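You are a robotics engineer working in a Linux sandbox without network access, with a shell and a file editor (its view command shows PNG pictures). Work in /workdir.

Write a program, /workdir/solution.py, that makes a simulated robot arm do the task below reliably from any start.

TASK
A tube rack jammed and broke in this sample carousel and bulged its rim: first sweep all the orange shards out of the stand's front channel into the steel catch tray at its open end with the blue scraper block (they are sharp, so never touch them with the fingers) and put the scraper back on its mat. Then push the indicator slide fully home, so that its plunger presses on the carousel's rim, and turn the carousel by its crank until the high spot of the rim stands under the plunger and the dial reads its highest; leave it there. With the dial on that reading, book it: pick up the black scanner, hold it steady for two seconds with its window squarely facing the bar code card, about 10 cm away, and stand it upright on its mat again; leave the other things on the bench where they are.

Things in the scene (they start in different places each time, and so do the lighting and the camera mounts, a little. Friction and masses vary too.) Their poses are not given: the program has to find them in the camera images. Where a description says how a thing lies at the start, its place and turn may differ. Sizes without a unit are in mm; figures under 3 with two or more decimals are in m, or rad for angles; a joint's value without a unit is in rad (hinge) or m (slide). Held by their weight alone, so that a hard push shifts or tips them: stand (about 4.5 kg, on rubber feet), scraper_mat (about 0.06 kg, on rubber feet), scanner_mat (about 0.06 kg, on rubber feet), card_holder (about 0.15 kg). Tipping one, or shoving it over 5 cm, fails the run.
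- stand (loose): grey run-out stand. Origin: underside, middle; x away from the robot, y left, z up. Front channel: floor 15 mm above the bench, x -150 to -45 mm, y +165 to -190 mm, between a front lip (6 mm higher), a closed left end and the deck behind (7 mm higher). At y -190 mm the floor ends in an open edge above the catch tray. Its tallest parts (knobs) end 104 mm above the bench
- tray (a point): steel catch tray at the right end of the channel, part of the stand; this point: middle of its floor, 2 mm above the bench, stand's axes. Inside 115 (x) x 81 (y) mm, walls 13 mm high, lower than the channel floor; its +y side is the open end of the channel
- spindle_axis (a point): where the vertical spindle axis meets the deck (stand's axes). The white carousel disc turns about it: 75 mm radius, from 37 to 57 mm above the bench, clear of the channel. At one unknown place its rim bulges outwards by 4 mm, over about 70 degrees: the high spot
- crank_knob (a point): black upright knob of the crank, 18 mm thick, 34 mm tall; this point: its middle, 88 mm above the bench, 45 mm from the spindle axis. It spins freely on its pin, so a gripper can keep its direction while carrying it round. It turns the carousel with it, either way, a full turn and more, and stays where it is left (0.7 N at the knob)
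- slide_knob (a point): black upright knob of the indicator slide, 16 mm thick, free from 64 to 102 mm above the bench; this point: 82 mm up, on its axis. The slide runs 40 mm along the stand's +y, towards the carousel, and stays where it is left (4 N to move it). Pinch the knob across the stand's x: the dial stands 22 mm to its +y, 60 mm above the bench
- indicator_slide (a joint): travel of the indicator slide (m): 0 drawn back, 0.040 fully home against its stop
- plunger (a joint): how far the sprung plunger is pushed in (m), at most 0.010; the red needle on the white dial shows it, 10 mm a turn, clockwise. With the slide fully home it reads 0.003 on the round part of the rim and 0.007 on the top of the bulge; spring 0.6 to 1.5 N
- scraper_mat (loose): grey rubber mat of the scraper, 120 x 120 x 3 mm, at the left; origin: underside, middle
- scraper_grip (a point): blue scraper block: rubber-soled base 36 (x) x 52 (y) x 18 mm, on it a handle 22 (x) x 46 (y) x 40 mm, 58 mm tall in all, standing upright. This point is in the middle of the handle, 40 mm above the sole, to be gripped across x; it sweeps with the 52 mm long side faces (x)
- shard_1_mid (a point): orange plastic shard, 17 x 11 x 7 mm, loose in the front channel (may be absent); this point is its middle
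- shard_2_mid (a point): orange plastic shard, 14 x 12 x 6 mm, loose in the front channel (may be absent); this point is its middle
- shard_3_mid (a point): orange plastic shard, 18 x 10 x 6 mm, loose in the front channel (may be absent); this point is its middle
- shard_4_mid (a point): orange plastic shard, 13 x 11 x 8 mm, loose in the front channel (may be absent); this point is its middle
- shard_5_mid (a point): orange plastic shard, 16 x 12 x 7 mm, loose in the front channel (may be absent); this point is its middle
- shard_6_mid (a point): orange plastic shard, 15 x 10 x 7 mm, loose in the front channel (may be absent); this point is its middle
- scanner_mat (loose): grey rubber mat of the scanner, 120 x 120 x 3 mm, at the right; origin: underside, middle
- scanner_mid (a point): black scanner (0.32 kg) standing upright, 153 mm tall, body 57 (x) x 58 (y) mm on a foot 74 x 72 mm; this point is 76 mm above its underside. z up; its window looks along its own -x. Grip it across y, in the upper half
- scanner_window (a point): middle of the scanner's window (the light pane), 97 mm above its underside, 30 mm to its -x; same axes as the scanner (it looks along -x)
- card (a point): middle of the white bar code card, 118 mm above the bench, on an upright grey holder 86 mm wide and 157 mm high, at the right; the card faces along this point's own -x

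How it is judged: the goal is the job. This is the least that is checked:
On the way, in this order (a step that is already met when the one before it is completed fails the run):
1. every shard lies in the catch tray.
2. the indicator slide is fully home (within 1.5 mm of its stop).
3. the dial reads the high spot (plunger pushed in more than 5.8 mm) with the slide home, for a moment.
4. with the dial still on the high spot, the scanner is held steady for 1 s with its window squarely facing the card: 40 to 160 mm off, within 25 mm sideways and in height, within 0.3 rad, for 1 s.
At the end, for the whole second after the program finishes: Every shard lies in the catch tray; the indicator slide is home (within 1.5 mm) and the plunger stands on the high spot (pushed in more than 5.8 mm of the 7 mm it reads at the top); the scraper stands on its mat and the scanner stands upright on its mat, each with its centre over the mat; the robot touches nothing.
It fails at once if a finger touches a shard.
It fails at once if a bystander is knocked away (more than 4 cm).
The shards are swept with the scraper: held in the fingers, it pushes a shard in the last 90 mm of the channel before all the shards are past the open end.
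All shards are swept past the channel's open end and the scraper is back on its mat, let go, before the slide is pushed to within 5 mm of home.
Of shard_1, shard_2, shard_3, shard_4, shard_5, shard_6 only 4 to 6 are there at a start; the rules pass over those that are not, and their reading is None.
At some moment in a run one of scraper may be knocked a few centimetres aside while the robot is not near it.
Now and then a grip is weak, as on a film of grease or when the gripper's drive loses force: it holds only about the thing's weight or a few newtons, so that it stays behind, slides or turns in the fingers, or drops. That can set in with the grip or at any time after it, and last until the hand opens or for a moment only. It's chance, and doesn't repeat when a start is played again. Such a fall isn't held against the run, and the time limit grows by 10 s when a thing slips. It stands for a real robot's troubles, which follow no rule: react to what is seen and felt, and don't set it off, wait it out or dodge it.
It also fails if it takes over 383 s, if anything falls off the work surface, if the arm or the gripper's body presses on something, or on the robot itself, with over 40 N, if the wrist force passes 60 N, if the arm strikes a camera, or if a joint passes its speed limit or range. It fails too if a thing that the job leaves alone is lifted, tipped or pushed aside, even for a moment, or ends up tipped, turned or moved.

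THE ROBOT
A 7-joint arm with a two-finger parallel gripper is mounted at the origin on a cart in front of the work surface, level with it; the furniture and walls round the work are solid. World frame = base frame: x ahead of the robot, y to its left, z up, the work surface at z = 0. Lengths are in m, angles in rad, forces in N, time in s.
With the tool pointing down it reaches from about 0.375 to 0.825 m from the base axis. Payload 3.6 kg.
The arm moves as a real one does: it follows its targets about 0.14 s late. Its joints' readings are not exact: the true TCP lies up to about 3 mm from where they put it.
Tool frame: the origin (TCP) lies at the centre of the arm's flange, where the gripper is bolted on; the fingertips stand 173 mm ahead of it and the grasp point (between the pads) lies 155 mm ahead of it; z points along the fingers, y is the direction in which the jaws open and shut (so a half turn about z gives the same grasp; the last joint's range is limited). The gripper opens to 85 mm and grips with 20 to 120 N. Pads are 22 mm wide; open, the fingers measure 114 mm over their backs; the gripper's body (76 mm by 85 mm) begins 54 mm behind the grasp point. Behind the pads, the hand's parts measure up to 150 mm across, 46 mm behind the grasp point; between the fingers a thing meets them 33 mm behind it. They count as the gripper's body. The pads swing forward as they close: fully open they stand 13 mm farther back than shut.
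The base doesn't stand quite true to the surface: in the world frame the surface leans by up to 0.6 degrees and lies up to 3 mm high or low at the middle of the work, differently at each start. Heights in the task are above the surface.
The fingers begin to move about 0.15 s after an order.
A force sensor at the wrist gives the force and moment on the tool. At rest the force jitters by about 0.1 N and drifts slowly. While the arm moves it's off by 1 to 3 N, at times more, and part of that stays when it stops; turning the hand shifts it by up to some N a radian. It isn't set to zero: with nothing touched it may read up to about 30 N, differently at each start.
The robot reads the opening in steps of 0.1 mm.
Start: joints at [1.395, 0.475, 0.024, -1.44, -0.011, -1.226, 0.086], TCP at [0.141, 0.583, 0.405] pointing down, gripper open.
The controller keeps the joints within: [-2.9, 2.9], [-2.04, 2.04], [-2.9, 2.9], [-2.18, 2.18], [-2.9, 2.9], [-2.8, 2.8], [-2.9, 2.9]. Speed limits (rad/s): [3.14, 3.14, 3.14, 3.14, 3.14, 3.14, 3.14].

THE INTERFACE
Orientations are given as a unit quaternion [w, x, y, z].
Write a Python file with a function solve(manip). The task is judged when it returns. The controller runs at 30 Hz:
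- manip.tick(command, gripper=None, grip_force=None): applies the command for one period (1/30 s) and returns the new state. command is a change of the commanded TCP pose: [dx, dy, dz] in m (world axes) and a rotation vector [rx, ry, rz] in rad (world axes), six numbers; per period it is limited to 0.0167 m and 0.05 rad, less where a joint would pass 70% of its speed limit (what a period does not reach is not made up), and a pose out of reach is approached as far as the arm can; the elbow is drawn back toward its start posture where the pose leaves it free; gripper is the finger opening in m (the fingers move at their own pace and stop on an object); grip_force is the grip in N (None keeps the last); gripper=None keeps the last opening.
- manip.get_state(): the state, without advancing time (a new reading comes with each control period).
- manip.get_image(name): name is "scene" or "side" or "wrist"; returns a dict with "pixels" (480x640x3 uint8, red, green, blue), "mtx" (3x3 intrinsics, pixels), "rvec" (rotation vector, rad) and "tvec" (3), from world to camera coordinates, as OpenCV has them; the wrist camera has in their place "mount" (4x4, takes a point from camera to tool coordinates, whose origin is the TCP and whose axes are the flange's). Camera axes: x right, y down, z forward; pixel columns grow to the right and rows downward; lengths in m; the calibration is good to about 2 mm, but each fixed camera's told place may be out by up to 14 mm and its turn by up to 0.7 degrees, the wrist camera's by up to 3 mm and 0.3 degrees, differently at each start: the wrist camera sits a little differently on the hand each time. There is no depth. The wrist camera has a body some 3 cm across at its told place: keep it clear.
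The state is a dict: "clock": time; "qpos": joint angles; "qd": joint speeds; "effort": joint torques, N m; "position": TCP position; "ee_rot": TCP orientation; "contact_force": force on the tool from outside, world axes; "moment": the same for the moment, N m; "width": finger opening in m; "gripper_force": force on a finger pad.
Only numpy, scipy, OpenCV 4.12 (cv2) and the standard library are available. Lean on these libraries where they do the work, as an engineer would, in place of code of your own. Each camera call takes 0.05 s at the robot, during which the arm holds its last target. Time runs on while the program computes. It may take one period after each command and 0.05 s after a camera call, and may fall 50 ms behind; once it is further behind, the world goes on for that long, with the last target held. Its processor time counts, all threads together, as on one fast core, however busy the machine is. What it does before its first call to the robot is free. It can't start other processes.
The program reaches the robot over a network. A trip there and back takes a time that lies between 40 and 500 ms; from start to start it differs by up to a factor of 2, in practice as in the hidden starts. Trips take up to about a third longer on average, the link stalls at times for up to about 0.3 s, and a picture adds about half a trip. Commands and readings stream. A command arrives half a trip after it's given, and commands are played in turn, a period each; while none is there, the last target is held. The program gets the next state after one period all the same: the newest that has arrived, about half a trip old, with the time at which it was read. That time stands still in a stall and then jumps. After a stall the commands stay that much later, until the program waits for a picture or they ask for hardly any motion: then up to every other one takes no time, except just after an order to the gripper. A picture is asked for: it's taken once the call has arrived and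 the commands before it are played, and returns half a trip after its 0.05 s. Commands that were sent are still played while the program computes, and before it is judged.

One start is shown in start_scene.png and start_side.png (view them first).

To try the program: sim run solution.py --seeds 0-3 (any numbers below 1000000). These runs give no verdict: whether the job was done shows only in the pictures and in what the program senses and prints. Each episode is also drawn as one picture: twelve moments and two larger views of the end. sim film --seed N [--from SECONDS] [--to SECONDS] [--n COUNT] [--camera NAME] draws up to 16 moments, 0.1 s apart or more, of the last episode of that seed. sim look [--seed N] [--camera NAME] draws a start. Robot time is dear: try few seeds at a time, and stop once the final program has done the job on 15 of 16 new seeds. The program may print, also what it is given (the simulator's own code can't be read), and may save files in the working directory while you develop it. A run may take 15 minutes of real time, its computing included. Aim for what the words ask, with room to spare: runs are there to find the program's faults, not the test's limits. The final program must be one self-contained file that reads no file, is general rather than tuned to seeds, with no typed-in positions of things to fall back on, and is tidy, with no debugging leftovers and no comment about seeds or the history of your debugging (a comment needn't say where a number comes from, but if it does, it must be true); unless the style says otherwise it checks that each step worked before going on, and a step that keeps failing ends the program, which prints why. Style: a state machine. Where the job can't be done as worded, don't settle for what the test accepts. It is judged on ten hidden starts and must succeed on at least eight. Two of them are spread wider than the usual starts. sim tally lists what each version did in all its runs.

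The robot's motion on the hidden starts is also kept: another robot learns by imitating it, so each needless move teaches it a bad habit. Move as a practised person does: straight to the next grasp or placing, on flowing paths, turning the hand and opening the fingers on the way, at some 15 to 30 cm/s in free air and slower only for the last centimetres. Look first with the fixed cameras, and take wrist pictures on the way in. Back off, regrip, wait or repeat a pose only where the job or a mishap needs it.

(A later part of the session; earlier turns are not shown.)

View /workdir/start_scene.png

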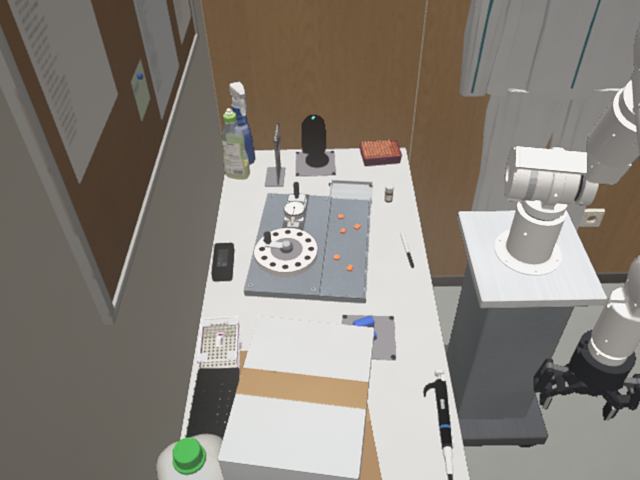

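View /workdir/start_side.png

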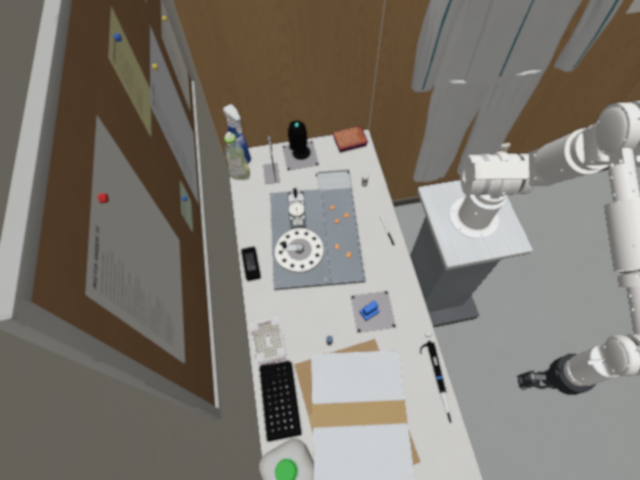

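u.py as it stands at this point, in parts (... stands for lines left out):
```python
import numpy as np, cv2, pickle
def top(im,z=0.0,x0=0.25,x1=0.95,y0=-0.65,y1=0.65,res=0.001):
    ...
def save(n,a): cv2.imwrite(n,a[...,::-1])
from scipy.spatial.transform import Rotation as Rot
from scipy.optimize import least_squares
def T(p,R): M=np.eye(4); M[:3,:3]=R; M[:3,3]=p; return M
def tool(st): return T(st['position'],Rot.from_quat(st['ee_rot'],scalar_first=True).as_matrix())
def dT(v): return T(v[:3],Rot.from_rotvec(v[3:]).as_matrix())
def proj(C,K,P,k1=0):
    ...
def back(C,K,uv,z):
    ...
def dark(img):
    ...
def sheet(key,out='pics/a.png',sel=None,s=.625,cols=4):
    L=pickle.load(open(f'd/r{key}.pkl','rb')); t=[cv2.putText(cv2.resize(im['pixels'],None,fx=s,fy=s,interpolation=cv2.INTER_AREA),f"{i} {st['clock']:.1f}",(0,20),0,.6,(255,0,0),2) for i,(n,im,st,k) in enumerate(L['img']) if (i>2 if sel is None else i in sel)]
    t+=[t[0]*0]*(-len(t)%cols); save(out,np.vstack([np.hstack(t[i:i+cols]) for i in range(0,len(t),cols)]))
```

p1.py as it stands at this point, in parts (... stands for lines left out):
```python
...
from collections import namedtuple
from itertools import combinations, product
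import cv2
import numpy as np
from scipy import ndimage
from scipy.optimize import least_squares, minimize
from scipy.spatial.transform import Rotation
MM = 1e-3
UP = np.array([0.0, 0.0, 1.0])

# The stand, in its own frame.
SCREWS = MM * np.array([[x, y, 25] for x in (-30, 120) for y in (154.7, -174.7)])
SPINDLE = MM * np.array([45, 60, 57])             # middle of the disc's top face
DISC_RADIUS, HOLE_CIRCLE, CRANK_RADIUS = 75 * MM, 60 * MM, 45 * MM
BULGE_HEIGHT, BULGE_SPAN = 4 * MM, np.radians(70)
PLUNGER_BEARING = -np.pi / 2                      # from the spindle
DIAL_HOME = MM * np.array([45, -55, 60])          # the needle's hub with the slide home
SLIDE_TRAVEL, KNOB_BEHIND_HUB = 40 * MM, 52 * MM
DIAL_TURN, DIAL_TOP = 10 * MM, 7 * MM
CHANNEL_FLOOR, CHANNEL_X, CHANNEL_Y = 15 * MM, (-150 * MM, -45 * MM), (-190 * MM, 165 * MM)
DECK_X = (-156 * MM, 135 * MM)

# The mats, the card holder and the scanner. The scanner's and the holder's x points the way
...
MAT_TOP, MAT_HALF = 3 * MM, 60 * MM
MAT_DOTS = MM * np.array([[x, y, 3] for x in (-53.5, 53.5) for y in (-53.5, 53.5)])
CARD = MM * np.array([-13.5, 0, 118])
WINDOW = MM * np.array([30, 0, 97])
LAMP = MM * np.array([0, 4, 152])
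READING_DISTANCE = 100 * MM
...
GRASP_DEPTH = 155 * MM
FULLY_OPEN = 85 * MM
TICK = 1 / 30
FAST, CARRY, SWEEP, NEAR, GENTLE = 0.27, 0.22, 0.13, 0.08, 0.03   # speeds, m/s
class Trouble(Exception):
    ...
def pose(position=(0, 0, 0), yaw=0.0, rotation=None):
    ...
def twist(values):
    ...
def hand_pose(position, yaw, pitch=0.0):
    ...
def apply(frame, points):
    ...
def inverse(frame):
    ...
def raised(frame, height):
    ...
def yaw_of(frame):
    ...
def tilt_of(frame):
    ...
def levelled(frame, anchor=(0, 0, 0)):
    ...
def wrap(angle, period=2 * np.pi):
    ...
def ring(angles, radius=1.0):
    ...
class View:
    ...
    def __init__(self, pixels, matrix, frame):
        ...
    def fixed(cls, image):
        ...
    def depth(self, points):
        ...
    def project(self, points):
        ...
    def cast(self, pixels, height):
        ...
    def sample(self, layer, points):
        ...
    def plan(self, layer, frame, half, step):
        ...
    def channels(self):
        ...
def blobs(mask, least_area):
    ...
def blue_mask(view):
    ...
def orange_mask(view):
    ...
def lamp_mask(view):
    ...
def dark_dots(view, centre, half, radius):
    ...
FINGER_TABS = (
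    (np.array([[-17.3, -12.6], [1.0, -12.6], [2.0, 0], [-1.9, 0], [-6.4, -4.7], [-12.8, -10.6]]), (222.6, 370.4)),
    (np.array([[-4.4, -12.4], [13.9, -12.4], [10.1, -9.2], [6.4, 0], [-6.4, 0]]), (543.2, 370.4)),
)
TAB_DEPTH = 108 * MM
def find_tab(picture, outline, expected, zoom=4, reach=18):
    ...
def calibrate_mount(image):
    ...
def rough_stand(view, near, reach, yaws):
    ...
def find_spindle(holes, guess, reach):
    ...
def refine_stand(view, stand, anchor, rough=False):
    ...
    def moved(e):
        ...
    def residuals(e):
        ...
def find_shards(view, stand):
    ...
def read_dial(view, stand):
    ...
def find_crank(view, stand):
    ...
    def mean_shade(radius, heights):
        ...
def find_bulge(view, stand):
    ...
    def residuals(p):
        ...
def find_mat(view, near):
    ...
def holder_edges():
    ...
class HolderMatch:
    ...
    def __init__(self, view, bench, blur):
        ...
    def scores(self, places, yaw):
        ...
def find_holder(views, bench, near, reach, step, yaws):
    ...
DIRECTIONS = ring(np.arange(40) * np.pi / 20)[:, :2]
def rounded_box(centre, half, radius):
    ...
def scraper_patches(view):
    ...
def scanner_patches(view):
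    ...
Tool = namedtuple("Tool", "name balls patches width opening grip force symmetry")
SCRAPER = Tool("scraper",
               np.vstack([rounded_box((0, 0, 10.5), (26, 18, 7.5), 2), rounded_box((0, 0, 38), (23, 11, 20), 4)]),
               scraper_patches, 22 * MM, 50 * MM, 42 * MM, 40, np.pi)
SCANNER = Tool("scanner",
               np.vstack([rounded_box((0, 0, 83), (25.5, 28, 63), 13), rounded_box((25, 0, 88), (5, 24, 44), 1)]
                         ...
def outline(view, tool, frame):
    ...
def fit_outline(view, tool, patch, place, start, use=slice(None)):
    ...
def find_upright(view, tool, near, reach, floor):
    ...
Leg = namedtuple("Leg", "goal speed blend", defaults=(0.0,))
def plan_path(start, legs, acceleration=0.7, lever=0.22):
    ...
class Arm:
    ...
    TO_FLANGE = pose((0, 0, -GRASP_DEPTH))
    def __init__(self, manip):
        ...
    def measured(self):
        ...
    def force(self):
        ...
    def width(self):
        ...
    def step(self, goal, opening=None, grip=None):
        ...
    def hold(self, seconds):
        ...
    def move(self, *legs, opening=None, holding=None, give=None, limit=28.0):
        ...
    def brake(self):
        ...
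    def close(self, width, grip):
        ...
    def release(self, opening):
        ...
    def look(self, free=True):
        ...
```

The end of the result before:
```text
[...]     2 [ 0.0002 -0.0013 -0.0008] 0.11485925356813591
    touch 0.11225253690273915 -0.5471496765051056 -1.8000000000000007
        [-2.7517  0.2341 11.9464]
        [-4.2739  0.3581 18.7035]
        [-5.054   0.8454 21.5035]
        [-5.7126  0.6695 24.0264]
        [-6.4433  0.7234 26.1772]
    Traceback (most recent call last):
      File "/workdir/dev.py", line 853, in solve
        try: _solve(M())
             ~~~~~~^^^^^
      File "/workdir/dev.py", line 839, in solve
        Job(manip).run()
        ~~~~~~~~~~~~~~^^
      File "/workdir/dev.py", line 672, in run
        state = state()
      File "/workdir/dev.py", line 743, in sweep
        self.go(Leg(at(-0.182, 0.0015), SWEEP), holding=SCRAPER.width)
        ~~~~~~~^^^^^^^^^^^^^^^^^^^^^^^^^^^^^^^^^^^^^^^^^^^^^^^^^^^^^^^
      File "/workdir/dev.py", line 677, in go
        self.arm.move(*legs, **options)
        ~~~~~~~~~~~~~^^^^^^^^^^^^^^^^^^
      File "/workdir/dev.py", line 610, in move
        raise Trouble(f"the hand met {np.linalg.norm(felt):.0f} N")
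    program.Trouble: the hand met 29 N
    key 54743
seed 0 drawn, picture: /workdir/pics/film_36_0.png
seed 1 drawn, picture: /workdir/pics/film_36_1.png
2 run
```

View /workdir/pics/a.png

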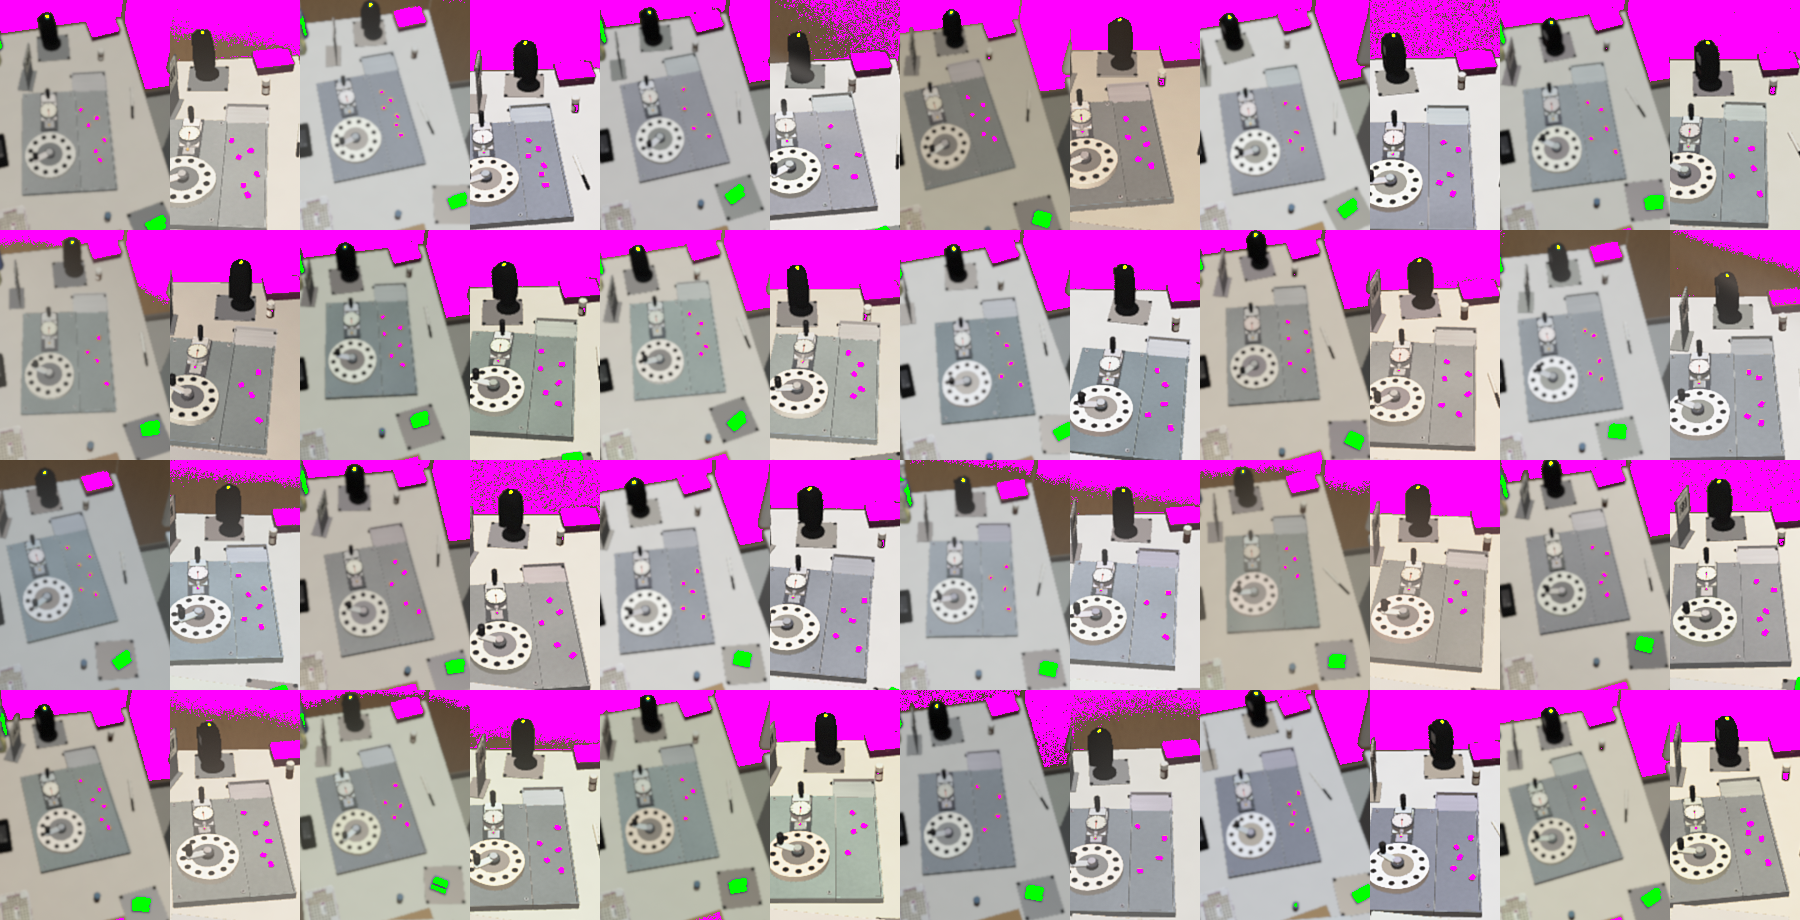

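```bash
cd /workdir; python3 -c "
from u import *
sheet('48575')
np.set_printoptions(precision=1,suppress=True,linewidth=170)
L=pickle.load(open('d/r48575.pkl','rb')); T=L['tick']; p=np.cumsum([t[0][:3] for t in T],0); i0=60; p+=np.array([.141,.583,.405]); f0=T[0][2]['contact_force']
for i in range(0,len(T),4):
  s=T[i][2]
  if 6<s['clock']<8.5 or 13<s['clock']<18 or 39<s['clock']<41.5 or 46<s['clock']<56.5 or 61<s['clock']<72: print(round(s['clock'],2),p[i]*1e3,s['position']*1e3,s['contact_force']-f0,round(s['width']*1e3,1),round(s['gripper_force'],1))
"
```

View /workdir/pics/a.png

```text
6.12 [329.2 352.5 280.7] [321.3 355.  292.9] [ 3.2 -2.8  0. ] 50.0 0.0
6.25 [339.7 349.3 260.7] [321.2 355.4 292.3] [ 2.9 -3.   0.4] 50.0 0.0
6.38 [344.9 347.8 237.5] [321.8 356.8 287.3] [ 1.2 -1.7  0.7] 50.0 0.0
6.52 [345.3 347.6 219.2] [331.3 353.2 273.4] [ 1.9 -3.6  0.1] 50.0 0.0
6.65 [345.3 347.6 208.2] [341.3 349.4 252.2] [ 3.9 -3.1 -0.1] 50.0 0.0
6.78 [345.3 347.6 204.4] [347.1 345.7 231. ] [ 3.  -3.6 -0.3] 50.0 0.0
6.91 [345.3 347.6 204.3] [347.1 346.  216.1] [ 2.6 -2.6  0.4] 50.0 0.0
7.05 [345.3 347.6 204.3] [346.2 346.8 206.8] [ 3.1 -3.2  0.1] 50.0 0.0
7.18 [345.3 347.6 204.3] [345.9 347.2 204.5] [ 2.8 -2.5  0.3] 50.0 0.0
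7.32 [345.3 347.6 204.3] [345.7 347.4 204.2] [ 3.2 -2.7  0. ] 37.9 0.0
7.44 [345.3 347.6 204.3] [345.5 347.5 204.2] [ 2.9 -2.2  1.3] 21.5 43.9
7.58 [345.3 347.6 204.4] [345.4 347.6 204.1] [ 4.3 -3.8  4.2] 21.5 44.3
7.72 [345.3 347.6 208.6] [345.4 347.7 204.1] [ 4.9 -4.2  4.4] 21.5 44.4
7.85 [345.4 347.5 222.7] [345.3 347.8 204.1] [ 4.7 -4.4  6.7] 21.5 44.6
7.98 [347.8 343.6 237.5] [345.3 347.9 204.1] [ 4.7 -4.   6.2] 21.5 44.7
8.12 [354.6 332.4 243. ] [343.3 346.6 209.4] [ 2.6 -2.8 -2.1] 21.5 43.6
8.25 [365.1 315.1 242.4] [343.5 347.1 225.1] [ 3.3 -3.3 -1.1] 21.5 43.6
8.38 [379.  292.4 241. ] [346.3 343.6 237.8] [ 2.3 -2.4 -0.2] 21.5 43.7
13.03 [459.2 160.2 213.7] [459.2 160.5 214.8] [ 2.1 -4.1 14.5] 21.5 45.9
13.18 [459.2 160.2 213.7] [459.2 160.6 214.7] [ 1.  -4.1 18.6] 21.5 46.4
13.31 [459.2 160.2 213.7] [459.2 160.6 214.7] [ 1.5 -4.1 17.6] 21.5 46.4
13.44 [459.2 160.2 213.7] [459.2 160.6 214.7] [ 1.2 -4.  17.6] 21.5 46.4
13.57 [459.2 160.2 213.7] [459.2 160.6 214.7] [ 1.4 -4.3 17.6] 21.5 46.4
13.71 [459.2 160.2 213.8] [459.2 160.6 214.7] [ 1.4 -4.2 17.8] 21.5 46.4
13.84 [459.2 160.2 216.1] [459.2 160.6 214.7] [ 1.4 -4.2 17.6] 21.5 46.4
13.97 [459.2 160.2 217.3] [459.2 160.6 214.7] [ 1.2 -4.1 17.3] 21.5 46.4
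14.11 [459.1 159.8 217.3] [459.1 160.6 214.9] [ 3.4 -4.   5. ] 21.5 44.5
14.24 [458.4 153.3 217.3] [458.8 160.5 215.6] [ 3.3 -4.4 -1.2] 21.5 43.6
14.38 [456.7 137.8 217.3] [458.8 160.4 216.3] [ 3.2 -4.4 -1.2] 21.5 43.6
14.51 [454.8 120.6 217.3] [458.8 158.2 216.6] [ 4.  -3.4 -0.7] 21.5 43.6
14.64 [453.  103.3 217.3] [457.4 148.3 216.7] [ 3.4 -4.4 -1.7] 21.5 43.6
14.78 [451.1  86.1 217.3] [455.8 132.9 216.8] [ 3.6 -4.3 -0.5] 21.5 43.6
14.91 [449.2  68.9 217.3] [454.1 115.4 216.9] [ 2.6 -4.9 -2. ] 21.5 43.6
15.04 [447.3  51.6 217.3] [452.3  97.9 217. ] [ 2.6 -4.5 -1.5] 21.5 43.6
15.18 [445.4  34.4 217.3] [450.4  80.6 217. ] [ 3.3 -3.9 -1.1] 21.5 43.6
15.31 [443.6  17.2 217.3] [448.5  63.4 217. ] [ 2.6 -4.3 -1.9] 21.5 43.6
15.44 [441.7  -0.1 217.3] [446.6  46.2 217. ] [ 3.6 -4.4 -1. ] 21.5 43.6
15.57 [439.8 -17.3 217.3] [444.7  29.  217. ] [ 3.2 -5.  -1. ] 21.5 43.6
15.71 [437.9 -34.5 217.3] [442.8  11.8 217. ] [ 4.  -4.2 -0.6] 21.5 43.6
15.84 [436.  -51.8 217.3] [440.9  -5.4 217. ] [ 3.7 -3.8 -1.5] 21.5 43.6
15.97 [434.2 -69.  217.3] [439.1 -22.7 216.9] [ 3.3 -3.8 -1.7] 21.5 43.6
16.11 [432.3 -86.2 217.3] [437.2 -39.9 216.9] [ 3.4 -4.4 -1. ] 21.5 43.6
16.24 [ 430.4 -103.4  217.3] [435.2 -57.3 216.9] [ 3.7 -4.7 -1.6] 21.5 43.6
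16.38 [ 428.6 -120.2  217.3] [432.5 -74.7 216.9] [ 2.9 -5.1 -1.7] 21.5 43.6
16.51 [ 427.4 -130.6  217.3] [429.3 -92.1 217.1] [ 3.4 -3.8 -1.2] 21.5 43.6
16.64 [ 427.3 -132.2  217.3] [ 426.9 -109.3  218.1] [ 3.3 -4.  -1.2] 21.5 43.8
16.77 [ 427.3 -131.8  217.3] [ 426.1 -124.6  218.2] [ 3.  -4.4 -1.1] 21.5 44.1
16.91 [ 427.9 -126.   217.6] [ 425.4 -133.4  217.6] [ 4.2 -2.8 -1.7] 21.5 44.5
17.04 [ 429.1 -115.6  218.1] [ 426.5 -132.1  217.2] [ 3.1 -4.9 -0.9] 21.5 44.5
17.18 [ 430.2 -105.4  218.5] [ 427.1 -130.3  217.1] [ 3.2 -4.4 -1.2] 21.5 44.5
17.31 [ 430.7 -100.7  218.8] [ 429.2 -123.1  217.1] [ 2.7 -4.5 -1.4] 21.5 44.5
17.44 [ 430.7 -100.4  218.8] [ 430.8 -111.6  216.5] [ 3.  -4.9 -2.3] 21.5 44.5
17.57 [ 430.7 -100.4  218.8] [ 431.8 -100.2  217.3] [ 3.7  0.1 -2.3] 21.5 44.5
17.71 [ 430.7 -100.4  218.8] [431.4 -98.7 218. ] [ 2.9 -4.4 -1.6] 21.5 44.5
17.84 [ 430.7 -100.4  218.8] [431.1 -98.9 218.3] [ 3.2 -4.1 -1.4] 21.5 44.5
17.98 [ 430.7 -100.4  218.6] [430.9 -99.1 218.4] [ 3.  -4.1 -1.2] 21.5 44.5
39.13 [351.1 346.1 217.1] [352.1 337.4 242.1] [ 2.6 -3.9 -1.1] 21.5 44.7
39.27 [351.1 346.1 216.5] [350.7 344.4 231.5] [ 2.8 -4.1 -2.2] 21.5 44.7
39.4 [351.1 346.1 216.5] [351.9 346.9 222.3] [ 3.5 -4.7 -1.1] 21.5 44.7
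39.92 [351.1 346.1 215.7] [350.7 346.8 216.2] [ 3.5 -4.2 -1. ] 21.5 44.7
40.06 [351.1 346.1 212.3] [350.7 346.6 216.2] [ 3.3 -4.1 -1.4] 21.5 44.7
40.19 [351.1 346.1 208.3] [350.8 346.5 216. ] [ 3.6 -4.3 -1. ] 21.5 44.7
40.33 [351.1 346.1 205. ] [350.8 346.4 214.1] [ 3.4 -4.3 -1.4] 21.5 44.7
40.46 [351.1 346.1 204.5] [350.8 346.4 210.5] [ 3.6 -3.9 -1.2] 21.5 44.7
40.59 [351.1 346.1 204.5] [350.8 346.3 206.8] [ 3.5 -4.3 -1.5] 21.5 44.7
40.73 [351.1 346.1 204.5] [350.8 346.3 204.6] [ 3.3 -4.4 -1.2] 21.5 44.7
40.86 [351.1 346.1 204.6] [350.8 346.3 204.2] [ 3.2 -4.3  0.3] 23.9 0.0
40.98 [351.1 346.1 208.8] [350.8 346.2 204.3] [ 3.2 -4.3  0.1] 42.3 0.0
41.12 [351.1 346.1 224.3] [350.8 346.2 204.3] [ 3.1 -4.1  0.4] 50.0 0.0
41.26 [351.1 345.9 250.9] [350.6 346.  204.4] [ 3.8 -4.1  0.5] 50.0 0.0
41.39 [352.6 342.2 278.9] [349.6 344.6 210.5] [ 3.7 -4.5 -0.6] 50.0 0.0
46.44 [ 591.9 -117.4  322.6] [ 592.4 -114.4  322.4] [-0.7  0.5 -0.1] 40.0 0.0
46.58 [ 591.9 -117.4  320.3] [ 592.1 -115.4  322.4] [-0.7  0.2  0.2] 40.0 0.0
46.71 [ 591.9 -117.2  307.8] [ 592.2 -115.1  322.3] [-0.9  0.6  0.5] 40.0 0.0
46.84 [ 591.8 -116.9  284.2] [ 591.8 -116.6  321.8] [-0.7  0.6  0.3] 40.0 0.0
46.98 [ 591.8 -116.8  261.8] [ 593.  -118.2  317.4] [-0.5  0.8  0.9] 40.0 0.0
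47.11 [ 591.8 -116.8  249. ] [ 592.9 -117.7  300.2] [-1.6  0.1  1. ] 40.0 0.0
47.24 [ 591.8 -116.8  243.2] [ 592.5 -117.4  276.7] [-0.3  0.1 -1. ] 40.0 0.0
47.38 [ 591.8 -116.8  242.8] [ 592.2 -117.2  258.1] [-0.4  0.5  0.1] 40.0 0.0
47.51 [ 591.8 -116.8  242.8] [ 591.9 -116.9  247.2] [-0.8 -0.3 -0.2] 40.0 0.0
47.64 [ 591.8 -116.8  242.8] [ 591.8 -116.7  243.4] [-0.5  0.2 -0.2] 40.0 0.0
47.77 [ 591.8 -116.8  242.8] [ 591.6 -116.6  242.8] [-1.1  0.1  0.3] 32.9 0.0
47.91 [ 591.8 -116.8  242.8] [ 591.4 -116.5  242.6] [-0.1  0.5  1. ] 15.0 30.2
48.04 [ 591.8 -116.6  242.8] [ 591.2 -116.5  242.5] [-0.3  0.3  5. ] 15.0 30.7
48.17 [ 592.2 -112.7  242.8] [ 591.1 -116.4  242.5] [0.6 0.4 7. ] 15.0 30.9
48.31 [ 593.2 -102.8  242.8] [ 591.1 -116.4  242.5] [ 1.2 -0.   6.8] 15.0 30.9
48.44 [594.3 -92.2 242.8] [ 591.1 -116.3  242.5] [ 1.8 -1.   6. ] 15.0 30.8
48.58 [595.3 -82.6 242.8] [ 591.  -115.6  242.7] [ 3.3 -3.7 -3.3] 15.0 29.9
48.71 [595.8 -78.2 242.8] [ 592.2 -107.1  242.7] [-0.9 -5.2 -0.3] 15.0 30.2
48.84 [596.1 -75.6 242.8] [593.8 -95.5 242.7] [-1.3 -4.9  2.3] 15.0 30.4
48.98 [596.3 -73.3 242.8] [595.2 -85.2 242.7] [-0.4 -5.2  6.7] 15.0 30.8
49.11 [596.4 -72.7 242.8] [595.2 -83.7 242.8] [ -0.8 -14.7   1.3] 15.0 30.3
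49.24 [596.4 -72.7 242.8] [595.1 -83.2 242.9] [ -0.2 -19.   -2.9] 15.0 29.9
49.77 [596.4 -72.7 242.8] [595.1 -80.6 242.9] [  1.  -16.3  -2.9] 15.0 30.0
49.9 [596.4 -72.7 242.8] [595.1 -80.6 242.9] [  1.2 -16.1  -3. ] 15.0 30.0
50.03 [596.4 -72.7 242.8] [595.1 -80.6 242.9] [  1.5 -16.2  -2.7] 15.0 30.0
50.17 [596.4 -72.8 245.1] [596.1 -69.8 241.8] [-0.7  0.6  0.3] 32.0 0.0
50.3 [596.3 -73.5 257.5] [596.2 -67.7 241.8] [-0.6  0.1 -0.3] 40.0 0.0
50.43 [596.2 -74.2 277.7] [595.7 -69.3 242. ] [-1.1  0.3 -0.1] 40.0 0.0
50.57 [596.7 -69.2 294.6] [595.6 -69.9 245.2] [-0.7  0.4 -1. ] 40.0 0.0
50.7 [598.3 -54.8 305.4] [596.2 -71.6 261.8] [-0.8  0.6  0.5] 40.0 0.0
50.73 [600.7 -31.2 315.5] [596.2 -72.2 267. ] [-0.6  0.8  1. ] 40.0 0.0
50.97 [603.8  -1.9 328. ] [596.3 -71.6 296.5] [-1.1 -1.   0.8] 40.0 0.0
51.1 [606.   19.4 337. ] [596.8 -63.7 300.9] [-1.3  0.1 -0.9] 40.0 0.0
51.23 [607.   29.3 341.1] [598.2 -49.  308.9] [-0.5 -0.8  0.1] 40.0 0.0
51.37 [607.2  30.8 341.8] [601.4 -18.9 320. ] [ 0.1 -0.6  0.2] 40.0 0.0
51.5 [607.2  30.8 341.8] [604.1  12.  331. ] [-1.   3.1 -0.1] 40.0 0.0
52.15 [607.4  31.1 341.6] [607.   31.1 341.4] [-0.9  0.1  0. ] 40.0 0.0
52.28 [610.7  35.8 338.4] [607.   30.9 341.5] [-0.9 -0.  -0.1] 40.0 0.0
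52.42 [620.1  49.2 329.4] [607.   30.9 341.6] [-1.  -0.1 -0. ] 40.0 0.0
52.55 [634.9  70.2 315.3] [607.8  32.2 342.5] [-0.6 -0.4  0.7] 40.0 0.0
52.68 [647.8  88.6 302.7] [613.   37.  337.8] [-1.  -0.1  0.1] 40.0 0.0
52.82 [655.4  99.5 290.1] [625.   50.3 326. ] [-0.5 -1.1  0.6] 40.0 0.0
52.95 [657.8 102.9 273.1] [639.2  78.3 311.2] [ 0.2 -0.7  0.4] 40.0 0.0
53.08 [657.9 103.1 259.3] [649.6  95.5 298.7] [-0.6  0.3  0.9] 40.0 0.0
53.22 [657.9 103.1 252.2] [655.5 102.4 284. ] [ 0.4 -0.3  0.4] 40.0 0.0
53.35 [657.9 103.1 251.3] [658.8 104.5 269.6] [-0.6  1.   0.1] 40.0 0.0
53.48 [657.9 103.1 251.3] [658.5 104.2 257.6] [-1.3 -0.3  0.4] 40.0 0.0
53.62 [657.9 103.1 251.3] [658.2 103.5 252.5] [-0.6  0.2 -0.2] 40.0 0.0
53.75 [657.9 103.1 251.3] [658.1 103.2 251.6] [-1.   0.   0.1] 37.5 0.0
53.88 [657.9 103.1 251.3] [657.9 103.2 251.4] [0.7 0.8 0.8] 18.0 2.1
54.02 [657.9 103.1 251.3] [657.8 103.2 251.4] [-0.9  0.   2. ] 17.1 21.4
54.15 [657.  105.2 251.3] [657.8 103.1 251.4] [-0.7 -0.   2. ] 17.1 21.4
54.28 [652.7 113.2 251.3] [657.8 103.1 251.4] [-0.6 -0.1  4.6] 17.1 21.6
54.42 [645.9 121.3 251.3] [657.7 103.1 251.4] [-0.6 -0.4  5.2] 17.1 21.6
54.55 [637.3 127.6 251.3] [657.4 103.2 251. ] [ 0.2  0.5 18.9] 17.1 23.0
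54.68 [627.6 131.7 251.3] [653.9 109.9 251. ] [ 4.9  0.6 18.6] 17.1 23.0
54.82 [617.1 133.3 251.3] [645.8 121.4 251.1] [ 2.3  0.  19.9] 17.1 23.1
54.95 [606.9 132.6 251.3] [636.3 128.8 251.1] [ 1.5  0.8 19.9] 17.1 23.1
55.08 [602.2 131.7 251.3] [626.3 132.7 251.1] [ 1.1  1.8 20.6] 17.1 23.1
55.22 [602.  131.6 251.3] [615.8 134.  251.2] [ 1.6  2.1 20.7] 17.1 23.2
55.35 [602.  131.6 251.3] [607.4 133.4 251.2] [ 0.2  1.  21.2] 17.1 23.1
55.48 [602.  131.6 251.3] [604.3 132.8 251.2] [ 0.2  1.6 22. ] 17.1 23.2
55.62 [602.  131.6 251.3] [603.8 132.6 251.2] [ 0.4  1.7 22.2] 17.1 23.2
55.75 [602.  131.6 251.7] [602.  132.4 249. ] [-0.8  0.5 -2.6] 24.3 0.0
55.88 [602.  131.6 258.3] [601.7 132.2 249.1] [-0.8  0.5  1. ] 39.8 0.0
56.02 [602.  131.6 276.2] [601.6 132.  248.9] [-1.1  0.1 -0.4] 40.0 0.0
56.15 [601.1 129.6 296.4] [600.8 131.7 250.4] [-1.  -0.3 -0.3] 56.8 0.0
56.28 [597.6 121.3 311.2] [600.2 131.5 261.8] [-1.5 -0.1 -1.2] 75.7 0.0
56.42 [591.6 107.5 319.6] [601.  131.7 282.1] [-0.5 -0.   0.6] 85.0 0.0
61.03 [ 514.4 -361.2  393.2] [ 515.5 -359.2  392.7] [ 3.7 -4.2  0.2] 85.0 0.0
61.17 [ 516.6 -362.3  390.2] [ 516.6 -357.7  392.7] [ 3.7 -2.9  0.2] 85.0 0.0
61.3 [ 524.9 -366.3  379.1] [ 515.6 -359.3  392.6] [ 3.4 -4.1  0.2] 85.0 0.0
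61.43 [ 538.2 -372.8  361.1] [ 515.4 -360.6  392.2] [ 2.9 -4.1  0.7] 85.0 0.0
61.57 [ 548.5 -377.9  342.6] [ 518.3 -362.7  386.8] [ 2.9 -3.8  0.2] 85.0 0.0
61.7 [ 552.2 -379.6  321.8] [ 528.8 -368.1  372.9] [ 3.5 -3.6 -0.5] 85.0 0.0
61.83 [ 552.4 -379.7  303.4] [ 541.2 -374.2  354.5] [ 3.7 -3.4  0. ] 85.0 0.0
61.97 [ 552.4 -379.7  291.8] [ 549.2 -378.2  336.6] [ 3.4 -2.6 -0. ] 85.0 0.0
62.1 [ 552.4 -379.7  287.4] [ 552.9 -380.1  321.2] [ 2.9 -3.7  0.5] 85.0 0.0
62.23 [ 552.4 -379.7  287.2] [ 552.8 -379.9  303.6] [ 3.7 -3.3  0.3] 85.0 0.0
62.37 [ 552.4 -379.7  287.2] [ 552.5 -379.7  292.3] [ 3.7 -3.2  0.4] 85.0 0.0
62.5 [ 552.4 -379.7  287.2] [ 552.4 -379.6  288. ] [ 3.5 -3.3  0.3] 85.0 0.0
62.63 [ 552.4 -379.7  287.2] [ 552.3 -379.6  287.1] [ 3.1 -3.4  0.2] 82.6 0.0
62.77 [ 552.4 -379.7  287.2] [ 552.3 -379.5  286.3] [ 3.4 -3.5  0.3] 64.7 0.0
62.9 [ 552.4 -379.7  287.2] [ 552.5 -379.9  286.8] [ 4.  -3.1 15.7] 53.1 77.1
63.02 [ 552.4 -379.7  287.6] [ 552.6 -379.9  286.8] [ 3.7 -2.7 17.3] 53.1 77.2
63.17 [ 552.4 -379.7  294.1] [ 552.7 -380.   286.8] [ 3.5 -2.5 15.4] 53.1 76.9
63.3 [ 552.1 -378.4  307.8] [ 552.8 -380.   286.8] [ 3.7 -2.7 15.2] 53.1 76.9
63.43 [ 550.4 -370.   316.2] [ 552.7 -380.   286.9] [ 2.9 -3.4  5.6] 53.1 75.6
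63.57 [ 547.2 -354.5  317.2] [ 551.2 -378.9  290.2] [ 3.1 -3.  -4.1] 53.1 74.5
63.7 [ 542.4 -330.8  317.3] [ 549.8 -377.3  304.1] [ 3.7 -3.8 -2.7] 53.1 74.5
63.83 [ 537.1 -304.9  317.4] [ 547.5 -373.7  315.5] [ 3.2 -5.2 -2.9] 53.1 74.5
63.97 [ 531.8 -279.   317.4] [ 545.  -355.5  317.2] [ 3.4 -3.4 -2.6] 53.1 74.6
64.1 [ 526.5 -253.1  317.5] [ 540.8 -331.7  317.6] [ 3.4 -2.8 -3.7] 53.1 74.6
64.23 [ 521.2 -227.3  317.6] [ 536.2 -305.7  317.9] [ 3.1 -3.7 -3. ] 53.1 74.6
64.37 [ 516.8 -205.9  317.6] [ 531.6 -278.8  318. ] [ 2.6 -4.9 -1.9] 53.1 74.6
64.5 [ 514.6 -194.8  317.7] [ 527.3 -250.9  318.2] [ 2.7 -4.9 -2.9] 53.1 74.6
64.63 [ 514.1 -192.7  317.7] [ 522.7 -224.4  318.3] [ 3.2 -4.8 -2.7] 53.1 74.6
64.77 [ 514.1 -192.7  317.7] [ 518.  -204.2  318.5] [ 2.5 -4.2 -2.6] 53.1 74.5
65.33 [ 514.1 -192.7  317.7] [ 514.  -192.   317.4] [ 3.1 -5.3 -2.8] 53.1 74.6
65.46 [ 514.1 -192.7  317.7] [ 513.9 -192.2  317.4] [ 3.4 -5.1 -2.9] 53.1 74.6
65.59 [ 514.1 -192.7  317.7] [ 513.9 -192.4  317.3] [ 3.3 -5.3 -2.6] 53.1 74.6
65.72 [ 514.1 -192.7  317.7] [ 513.9 -192.4  317.3] [ 3.4 -5.2 -2.9] 53.1 74.6
65.86 [ 514.1 -192.7  317.7] [ 513.9 -192.4  317.3] [ 3.3 -5.2 -2.9] 53.1 74.6
65.99 [ 514.1 -192.7  317.7] [ 513.9 -192.4  317.3] [ 3.3 -5.3 -3. ] 53.1 74.6
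66.12 [ 514.1 -192.7  317.7] [ 513.9 -192.4  317.3] [ 3.3 -5.2 -3.1] 53.1 74.6
66.26 [ 514.1 -192.7  317.7] [ 513.9 -192.4  317.3] [ 3.2 -5.4 -3. ] 53.1 74.6
66.39 [ 514.1 -192.7  317.7] [ 513.9 -192.4  317.3] [ 3.4 -5.2 -2.9] 53.1 74.6
66.53 [ 514.1 -192.7  317.7] [ 513.9 -192.4  317.3] [ 3.3 -5.4 -3. ] 53.1 74.6
66.66 [ 514.1 -192.7  317.7] [ 513.9 -192.4  317.3] [ 3.3 -5.3 -2.8] 53.1 74.6
66.79 [ 514.1 -192.7  317.7] [ 513.9 -192.4  317.3] [ 3.5 -5.3 -2.9] 53.1 74.6
66.92 [ 514.1 -192.8  317.7] [ 513.9 -192.4  317.3] [ 3.2 -5.3 -3. ] 53.1 74.6
67.06 [ 514.8 -197.   317.7] [ 513.9 -192.4  317.3] [ 3.3 -5.2 -3.2] 53.1 74.6
67.19 [ 517.2 -212.3  317.6] [ 513.9 -192.4  317.3] [ 3.3 -5.1 -2.9] 53.1 74.6
67.33 [ 521.3 -238.2  317.5] [ 513.7 -193.5  317.3] [ 3.1 -4.6 -2.8] 53.1 74.6
67.46 [ 525.8 -267.2  317.4] [ 514.1 -201.2  318.6] [ 3.1 -4.8 -2.4] 53.1 74.6
67.59 [ 530.4 -296.1  317.4] [ 517.9 -220.6  318.7] [ 3.3 -4.2 -2.7] 53.1 74.6
67.72 [ 534.9 -324.7  317.3] [ 522.1 -247.5  318.2] [ 2.9 -6.2 -3.1] 53.1 74.6
67.86 [ 538.4 -347.   317.1] [ 526.5 -276.3  318.1] [ 3.6 -4.2 -2.9] 53.1 74.6
67.99 [ 540.3 -359.5  313.7] [ 530.9 -305.2  317.9] [ 3.2 -5.9 -2.1] 53.1 74.6
68.12 [ 540.9 -363.3  303.5] [ 534.8 -332.8  317.7] [ 3.1 -5.8 -2.9] 53.1 74.6
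68.26 [ 540.9 -363.4  297.6] [ 534.8 -355.9  316.7] [ 1.1 -8.1 -3.3] 53.1 74.6
68.38 [ 540.9 -363.4  297.1] [ 537.9 -362.3  310.5] [ 3.3 -5.2 -2.7] 53.1 74.6
68.92 [ 540.9 -363.4  297.1] [ 543.4 -359.7  297.3] [ 2.9 -5.2 -2.8] 53.1 74.6
69.05 [ 540.9 -363.5  295.7] [ 542.4 -360.9  297. ] [ 3.2 -5.1 -2.9] 53.1 74.6
69.18 [ 540.7 -363.7  291.9] [ 541.4 -362.2  296.9] [ 3.1 -5.3 -2.9] 53.1 74.6
69.32 [ 540.5 -363.9  288.3] [ 540.7 -363.2  296.6] [ 3.  -5.3 -2.9] 53.1 74.6
69.45 [ 540.4 -364.   287. ] [ 540.5 -363.4  294.1] [ 3.7 -5.  -2.9] 53.1 74.6
69.58 [ 540.4 -364.   287. ] [ 540.2 -363.6  290.3] [ 3.2 -5.3 -2.7] 53.1 74.6
69.72 [ 540.4 -364.   287. ] [ 540.1 -363.8  287.5] [ 3.3 -5.2 -3. ] 53.1 74.6
69.85 [ 540.4 -364.   287. ] [ 540.3 -363.8  287.1] [ 3.5 -4.9  0.1] 53.1 74.8
69.98 [ 540.4 -364.   289.4] [ 540.2 -363.9  286.8] [ 3.2 -5.1  0. ] 69.5 0.0
70.12 [ 540.4 -364.   301.8] [ 540.2 -363.8  286.5] [ 3.3 -5.1  0.3] 84.8 0.0
70.25 [ 540.2 -363.9  325.5] [ 540.2 -363.8  286.4] [ 3.3 -5.4  0.3] 85.0 0.0
70.38 [ 535.7 -362.6  351.4] [ 539.  -363.   288.6] [ 2.9 -4.9 -0.9] 85.0 0.0
70.52 [ 524.5 -359.2  374.7] [ 539.2 -363.2  306.6] [ 3.7 -5.5 -0.2] 85.0 0.0
70.65 [ 515.3 -356.4  390.8] [ 538.5 -363.2  331.7] [ 3.3 -4.9 -0.3] 85.0 0.0
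70.78 [ 511.9 -355.4  396.6] [ 531.4 -361.   356.6] [ 2.9 -5.2  0.1] 85.0 0.0
70.92 [ 511.7 -355.3  397. ] [ 522.5 -358.1  380.1] [ 4.5 -5.6 -0.1] 85.0 0.0
71.05 [ 511.7 -355.3  397. ] [ 514.9 -355.9  393.1] [ 3.1 -5.3 -0.1] 85.0 0.0
```

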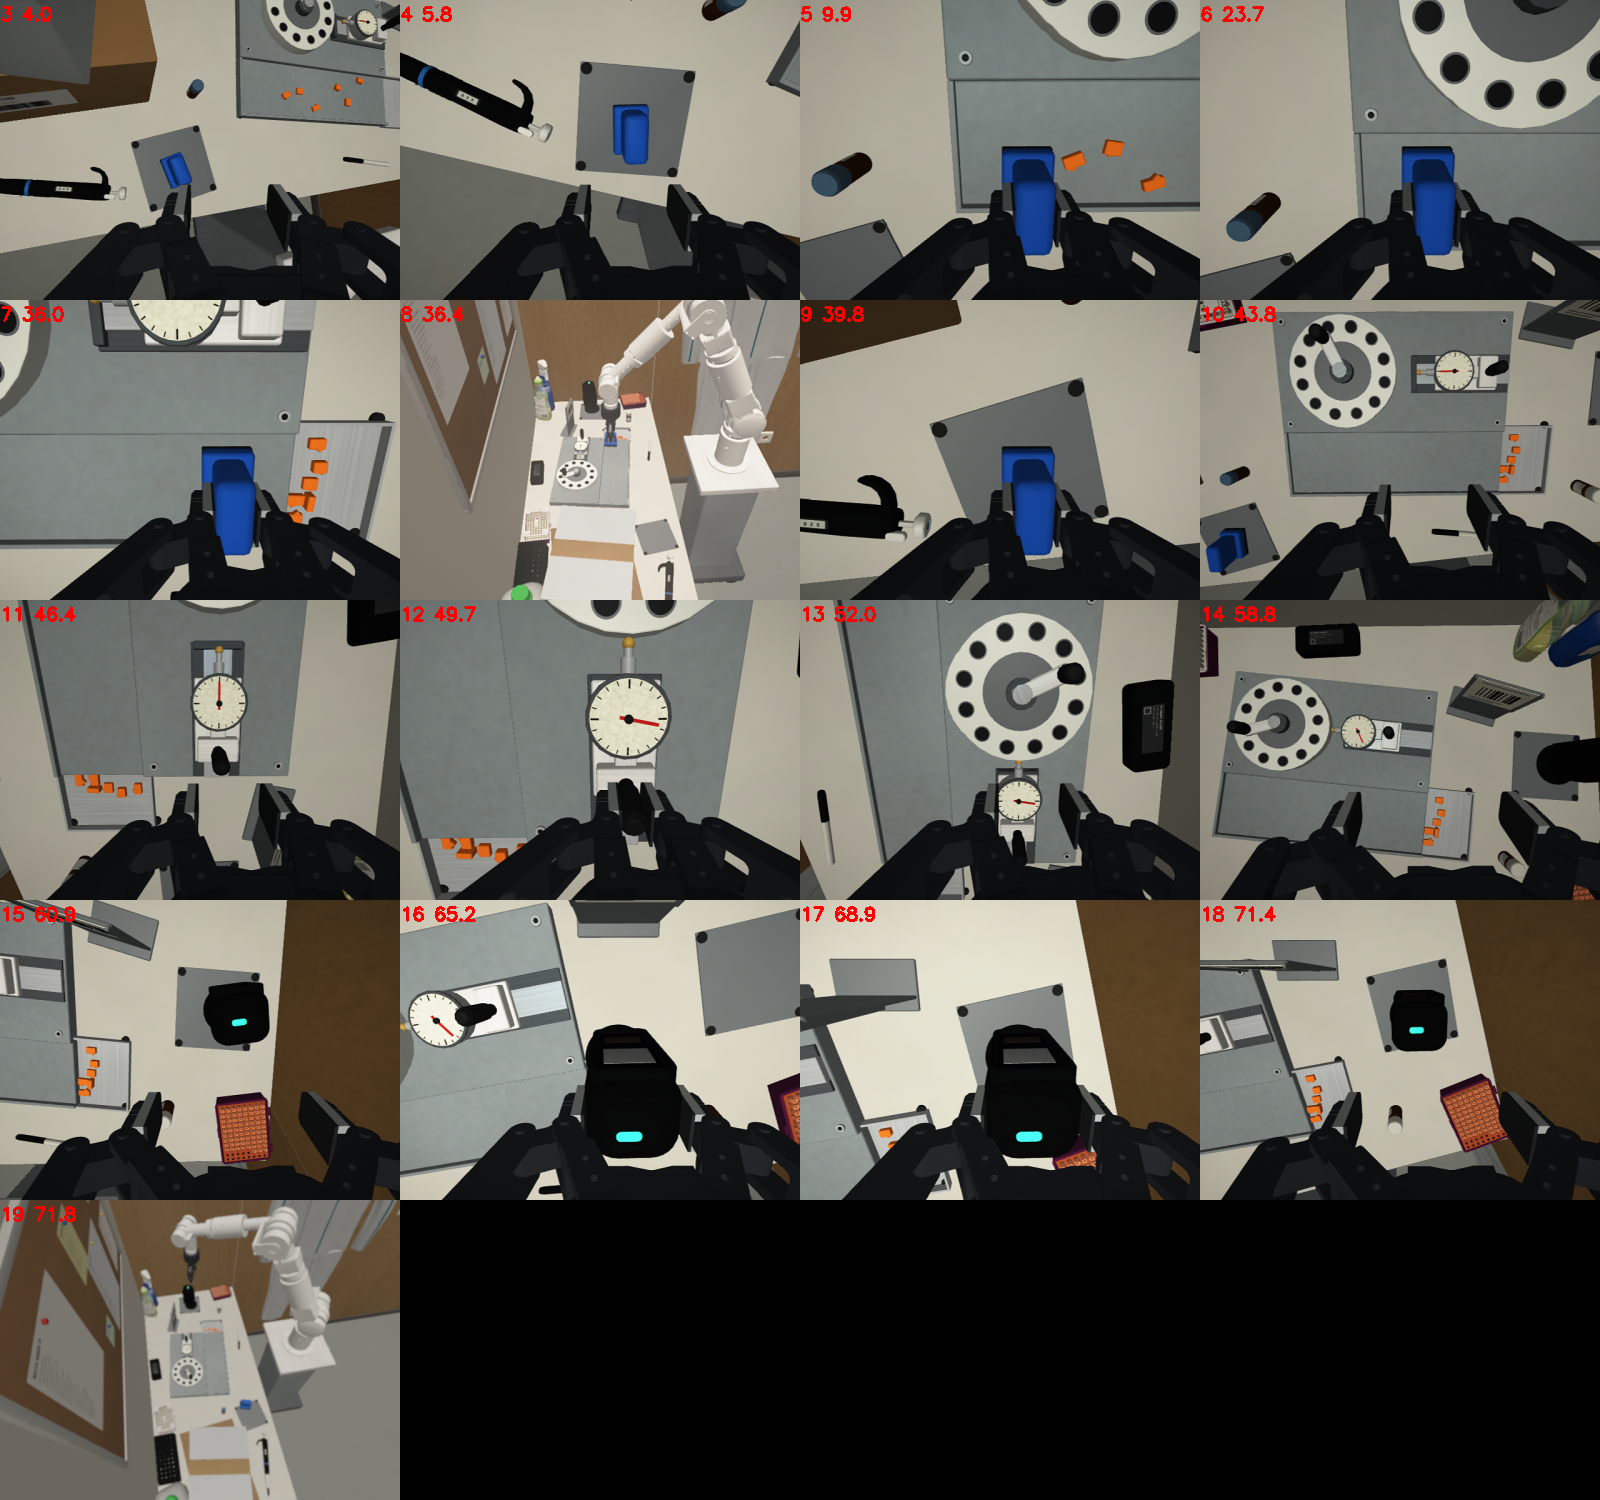

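```bash
cd /workdir; sed -i 's/DIAL_HOME = MM \* np.array(\[45, -55, 60\])/DIAL_HOME = MM * np.array([45, -65, 60])/' p1.py; cat > off.py <<'E'
import glob,time,pickle,sys
np=__import__('numpy'); np.set_printoptions(precision=2,suppress=True,linewidth=170)
def load(key):
    L=pickle.load(open(f'd/r{key}.pkl','rb')); M=calibrate_mount(L['img'][0][1]); V=[];H=[]
    for n,im,s,k in L['img']:
        t=pose(s['position'],rotation=Rotation.from_quat(s['ee_rot'],scalar_first=True))
        V.append(View(im['pixels'],im['mtx'],t@M) if n=='wrist' else View.fixed(im)); H.append(t@pose((0,0,GRASP_DEPTH)))
    return L,V,H
E
cat > t5.py <<'E'
exec(open('p1.py').read()+open('off.py').read())
L,V,H=load('48575'); S0=pose((.5631,.0355,.0025),-.111); t=[]
for i in (10,11,12,13,14,16):
    S,n=refine_stand(V[i],S0,DIAL_HOME); h,r=read_dial(V[i],S); print(i,n,h*1e3,r*1e3)
    if i in (10,13,14): print(np.degrees([find_crank(V[i],S),find_bulge(V[i],S)]))
    t.append(V[i].plan(V[i].pixels,S@pose(h),.04,.0002)[0][::-1])
cv2.imwrite('pics/a.png',np.vstack([np.hstack(t[:3]),np.hstack(t[3:])])[...,::-1])
for i,tool in ((5,SCRAPER),(6,SCRAPER),(7,SCRAPER),(9,SCRAPER),(16,SCANNER),(17,SCANNER)):
    nom=H[i]@pose((0,0,tool.grip),rotation=Rotation.from_euler('x',np.pi))
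    p=max(tool.patches(V[i]),key=len); seen=(p@DIRECTIONS.T).max(0)+.4
    print(i,len(p),(seen-outline(V[i],tool,nom)).round(0))
    if tool is SCANNER: print(np.argwhere(lamp_mask(V[i])).mean(0)[::-1],V[i].project(apply(nom,LAMP)))
E
python3 t5.py
```

View /workdir/pics/a.png

```text
10 14 [ 44.87 -96.11  60.  ] 0.0
[ 25.   181.11]
11 2 [ 44.97 -96.4   60.  ] 0.0
12 0 [ 45.09 -64.75  60.  ] 2.805555555555555
13 12 [ 44.94 -64.2   60.  ] 2.7222222222222228
[ 25.   181.35]
14 15 [ 45.   -65.27  60.  ] 6.666666666666666
[110.   266.52]
16 2 [ 45.06 -65.17  60.  ] 6.638888888888888
5 11501 [  2.   1.   0.   1.   1.   1.   1.   0.  -0.  -0.   0.  -1.  -3.  -5.  -7.  -9. -11. -13. -15.  -9.  -2.  -3.  -3.  -4.  -4.  -4.  -4.  -4.  -3.  -2.  -2.  -2.  -1.
  -1.  -0.   0.   1.   1.   1.   1.]
6 11490 [  2.   2.   1.   0.   1.   1.   1.   0.  -0.  -0.  -1.  -2.  -4.  -5.  -7.  -9. -11. -13. -15.  -9.  -2.  -3.  -3.  -4.  -4.  -4.  -4.  -4.  -3.  -2.  -2.  -2.  -1.
  -1.  -0.   0.   1.   1.   1.   1.]
7 11496 [  2.   1.   0.   0.   1.   1.   1.   0.  -0.  -0.   0.  -1.  -3.  -5.  -7.  -9. -11. -13. -15.  -9.  -2.  -3.  -3.  -3.  -3.  -3.  -3.  -3.  -3.  -2.  -2.  -2.  -1.
  -1.  -0.   0.   1.   1.   1.   1.]
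9 11504 [  2.   1.   0.   1.   1.   1.   1.   0.  -0.  -0.  -1.  -2.  -4.  -5.  -7.  -9. -11. -13. -15.  -9.  -2.  -3.  -3.  -4.  -4.  -4.  -4.  -4.  -3.  -2.  -2.  -1.  -1.
  -1.  -0.   0.   1.   1.   1.   1.]
16 53946 [187. 200. 201. 196. 185. 169. 148. 131. 116.  97.  74.  79.  82.  81.  78.  71.  62.  52.  44.  48.  48.  36.  16.  -0.  -0.  -1.  -1.  -1.  -1.  -0.  -2.  -1.  -1.
  -2.  -2.  41.  82. 116. 147. 172.]
[366.44 378.36] [365.01 373.56]
17 53919 [187. 200. 201. 196. 186. 170. 148. 131. 116.  97.  74.  79.  82.  81.  78.  72.  63.  52.  44.  48.  48.  36.  16.  -0.  -0.  -1.  -1.  -1.  -1.  -0.  -1.  -1.  -1.
  -2.  -2.  41.  82. 116. 147. 172.]
[366.51 378.17] [365.01 373.56]
```

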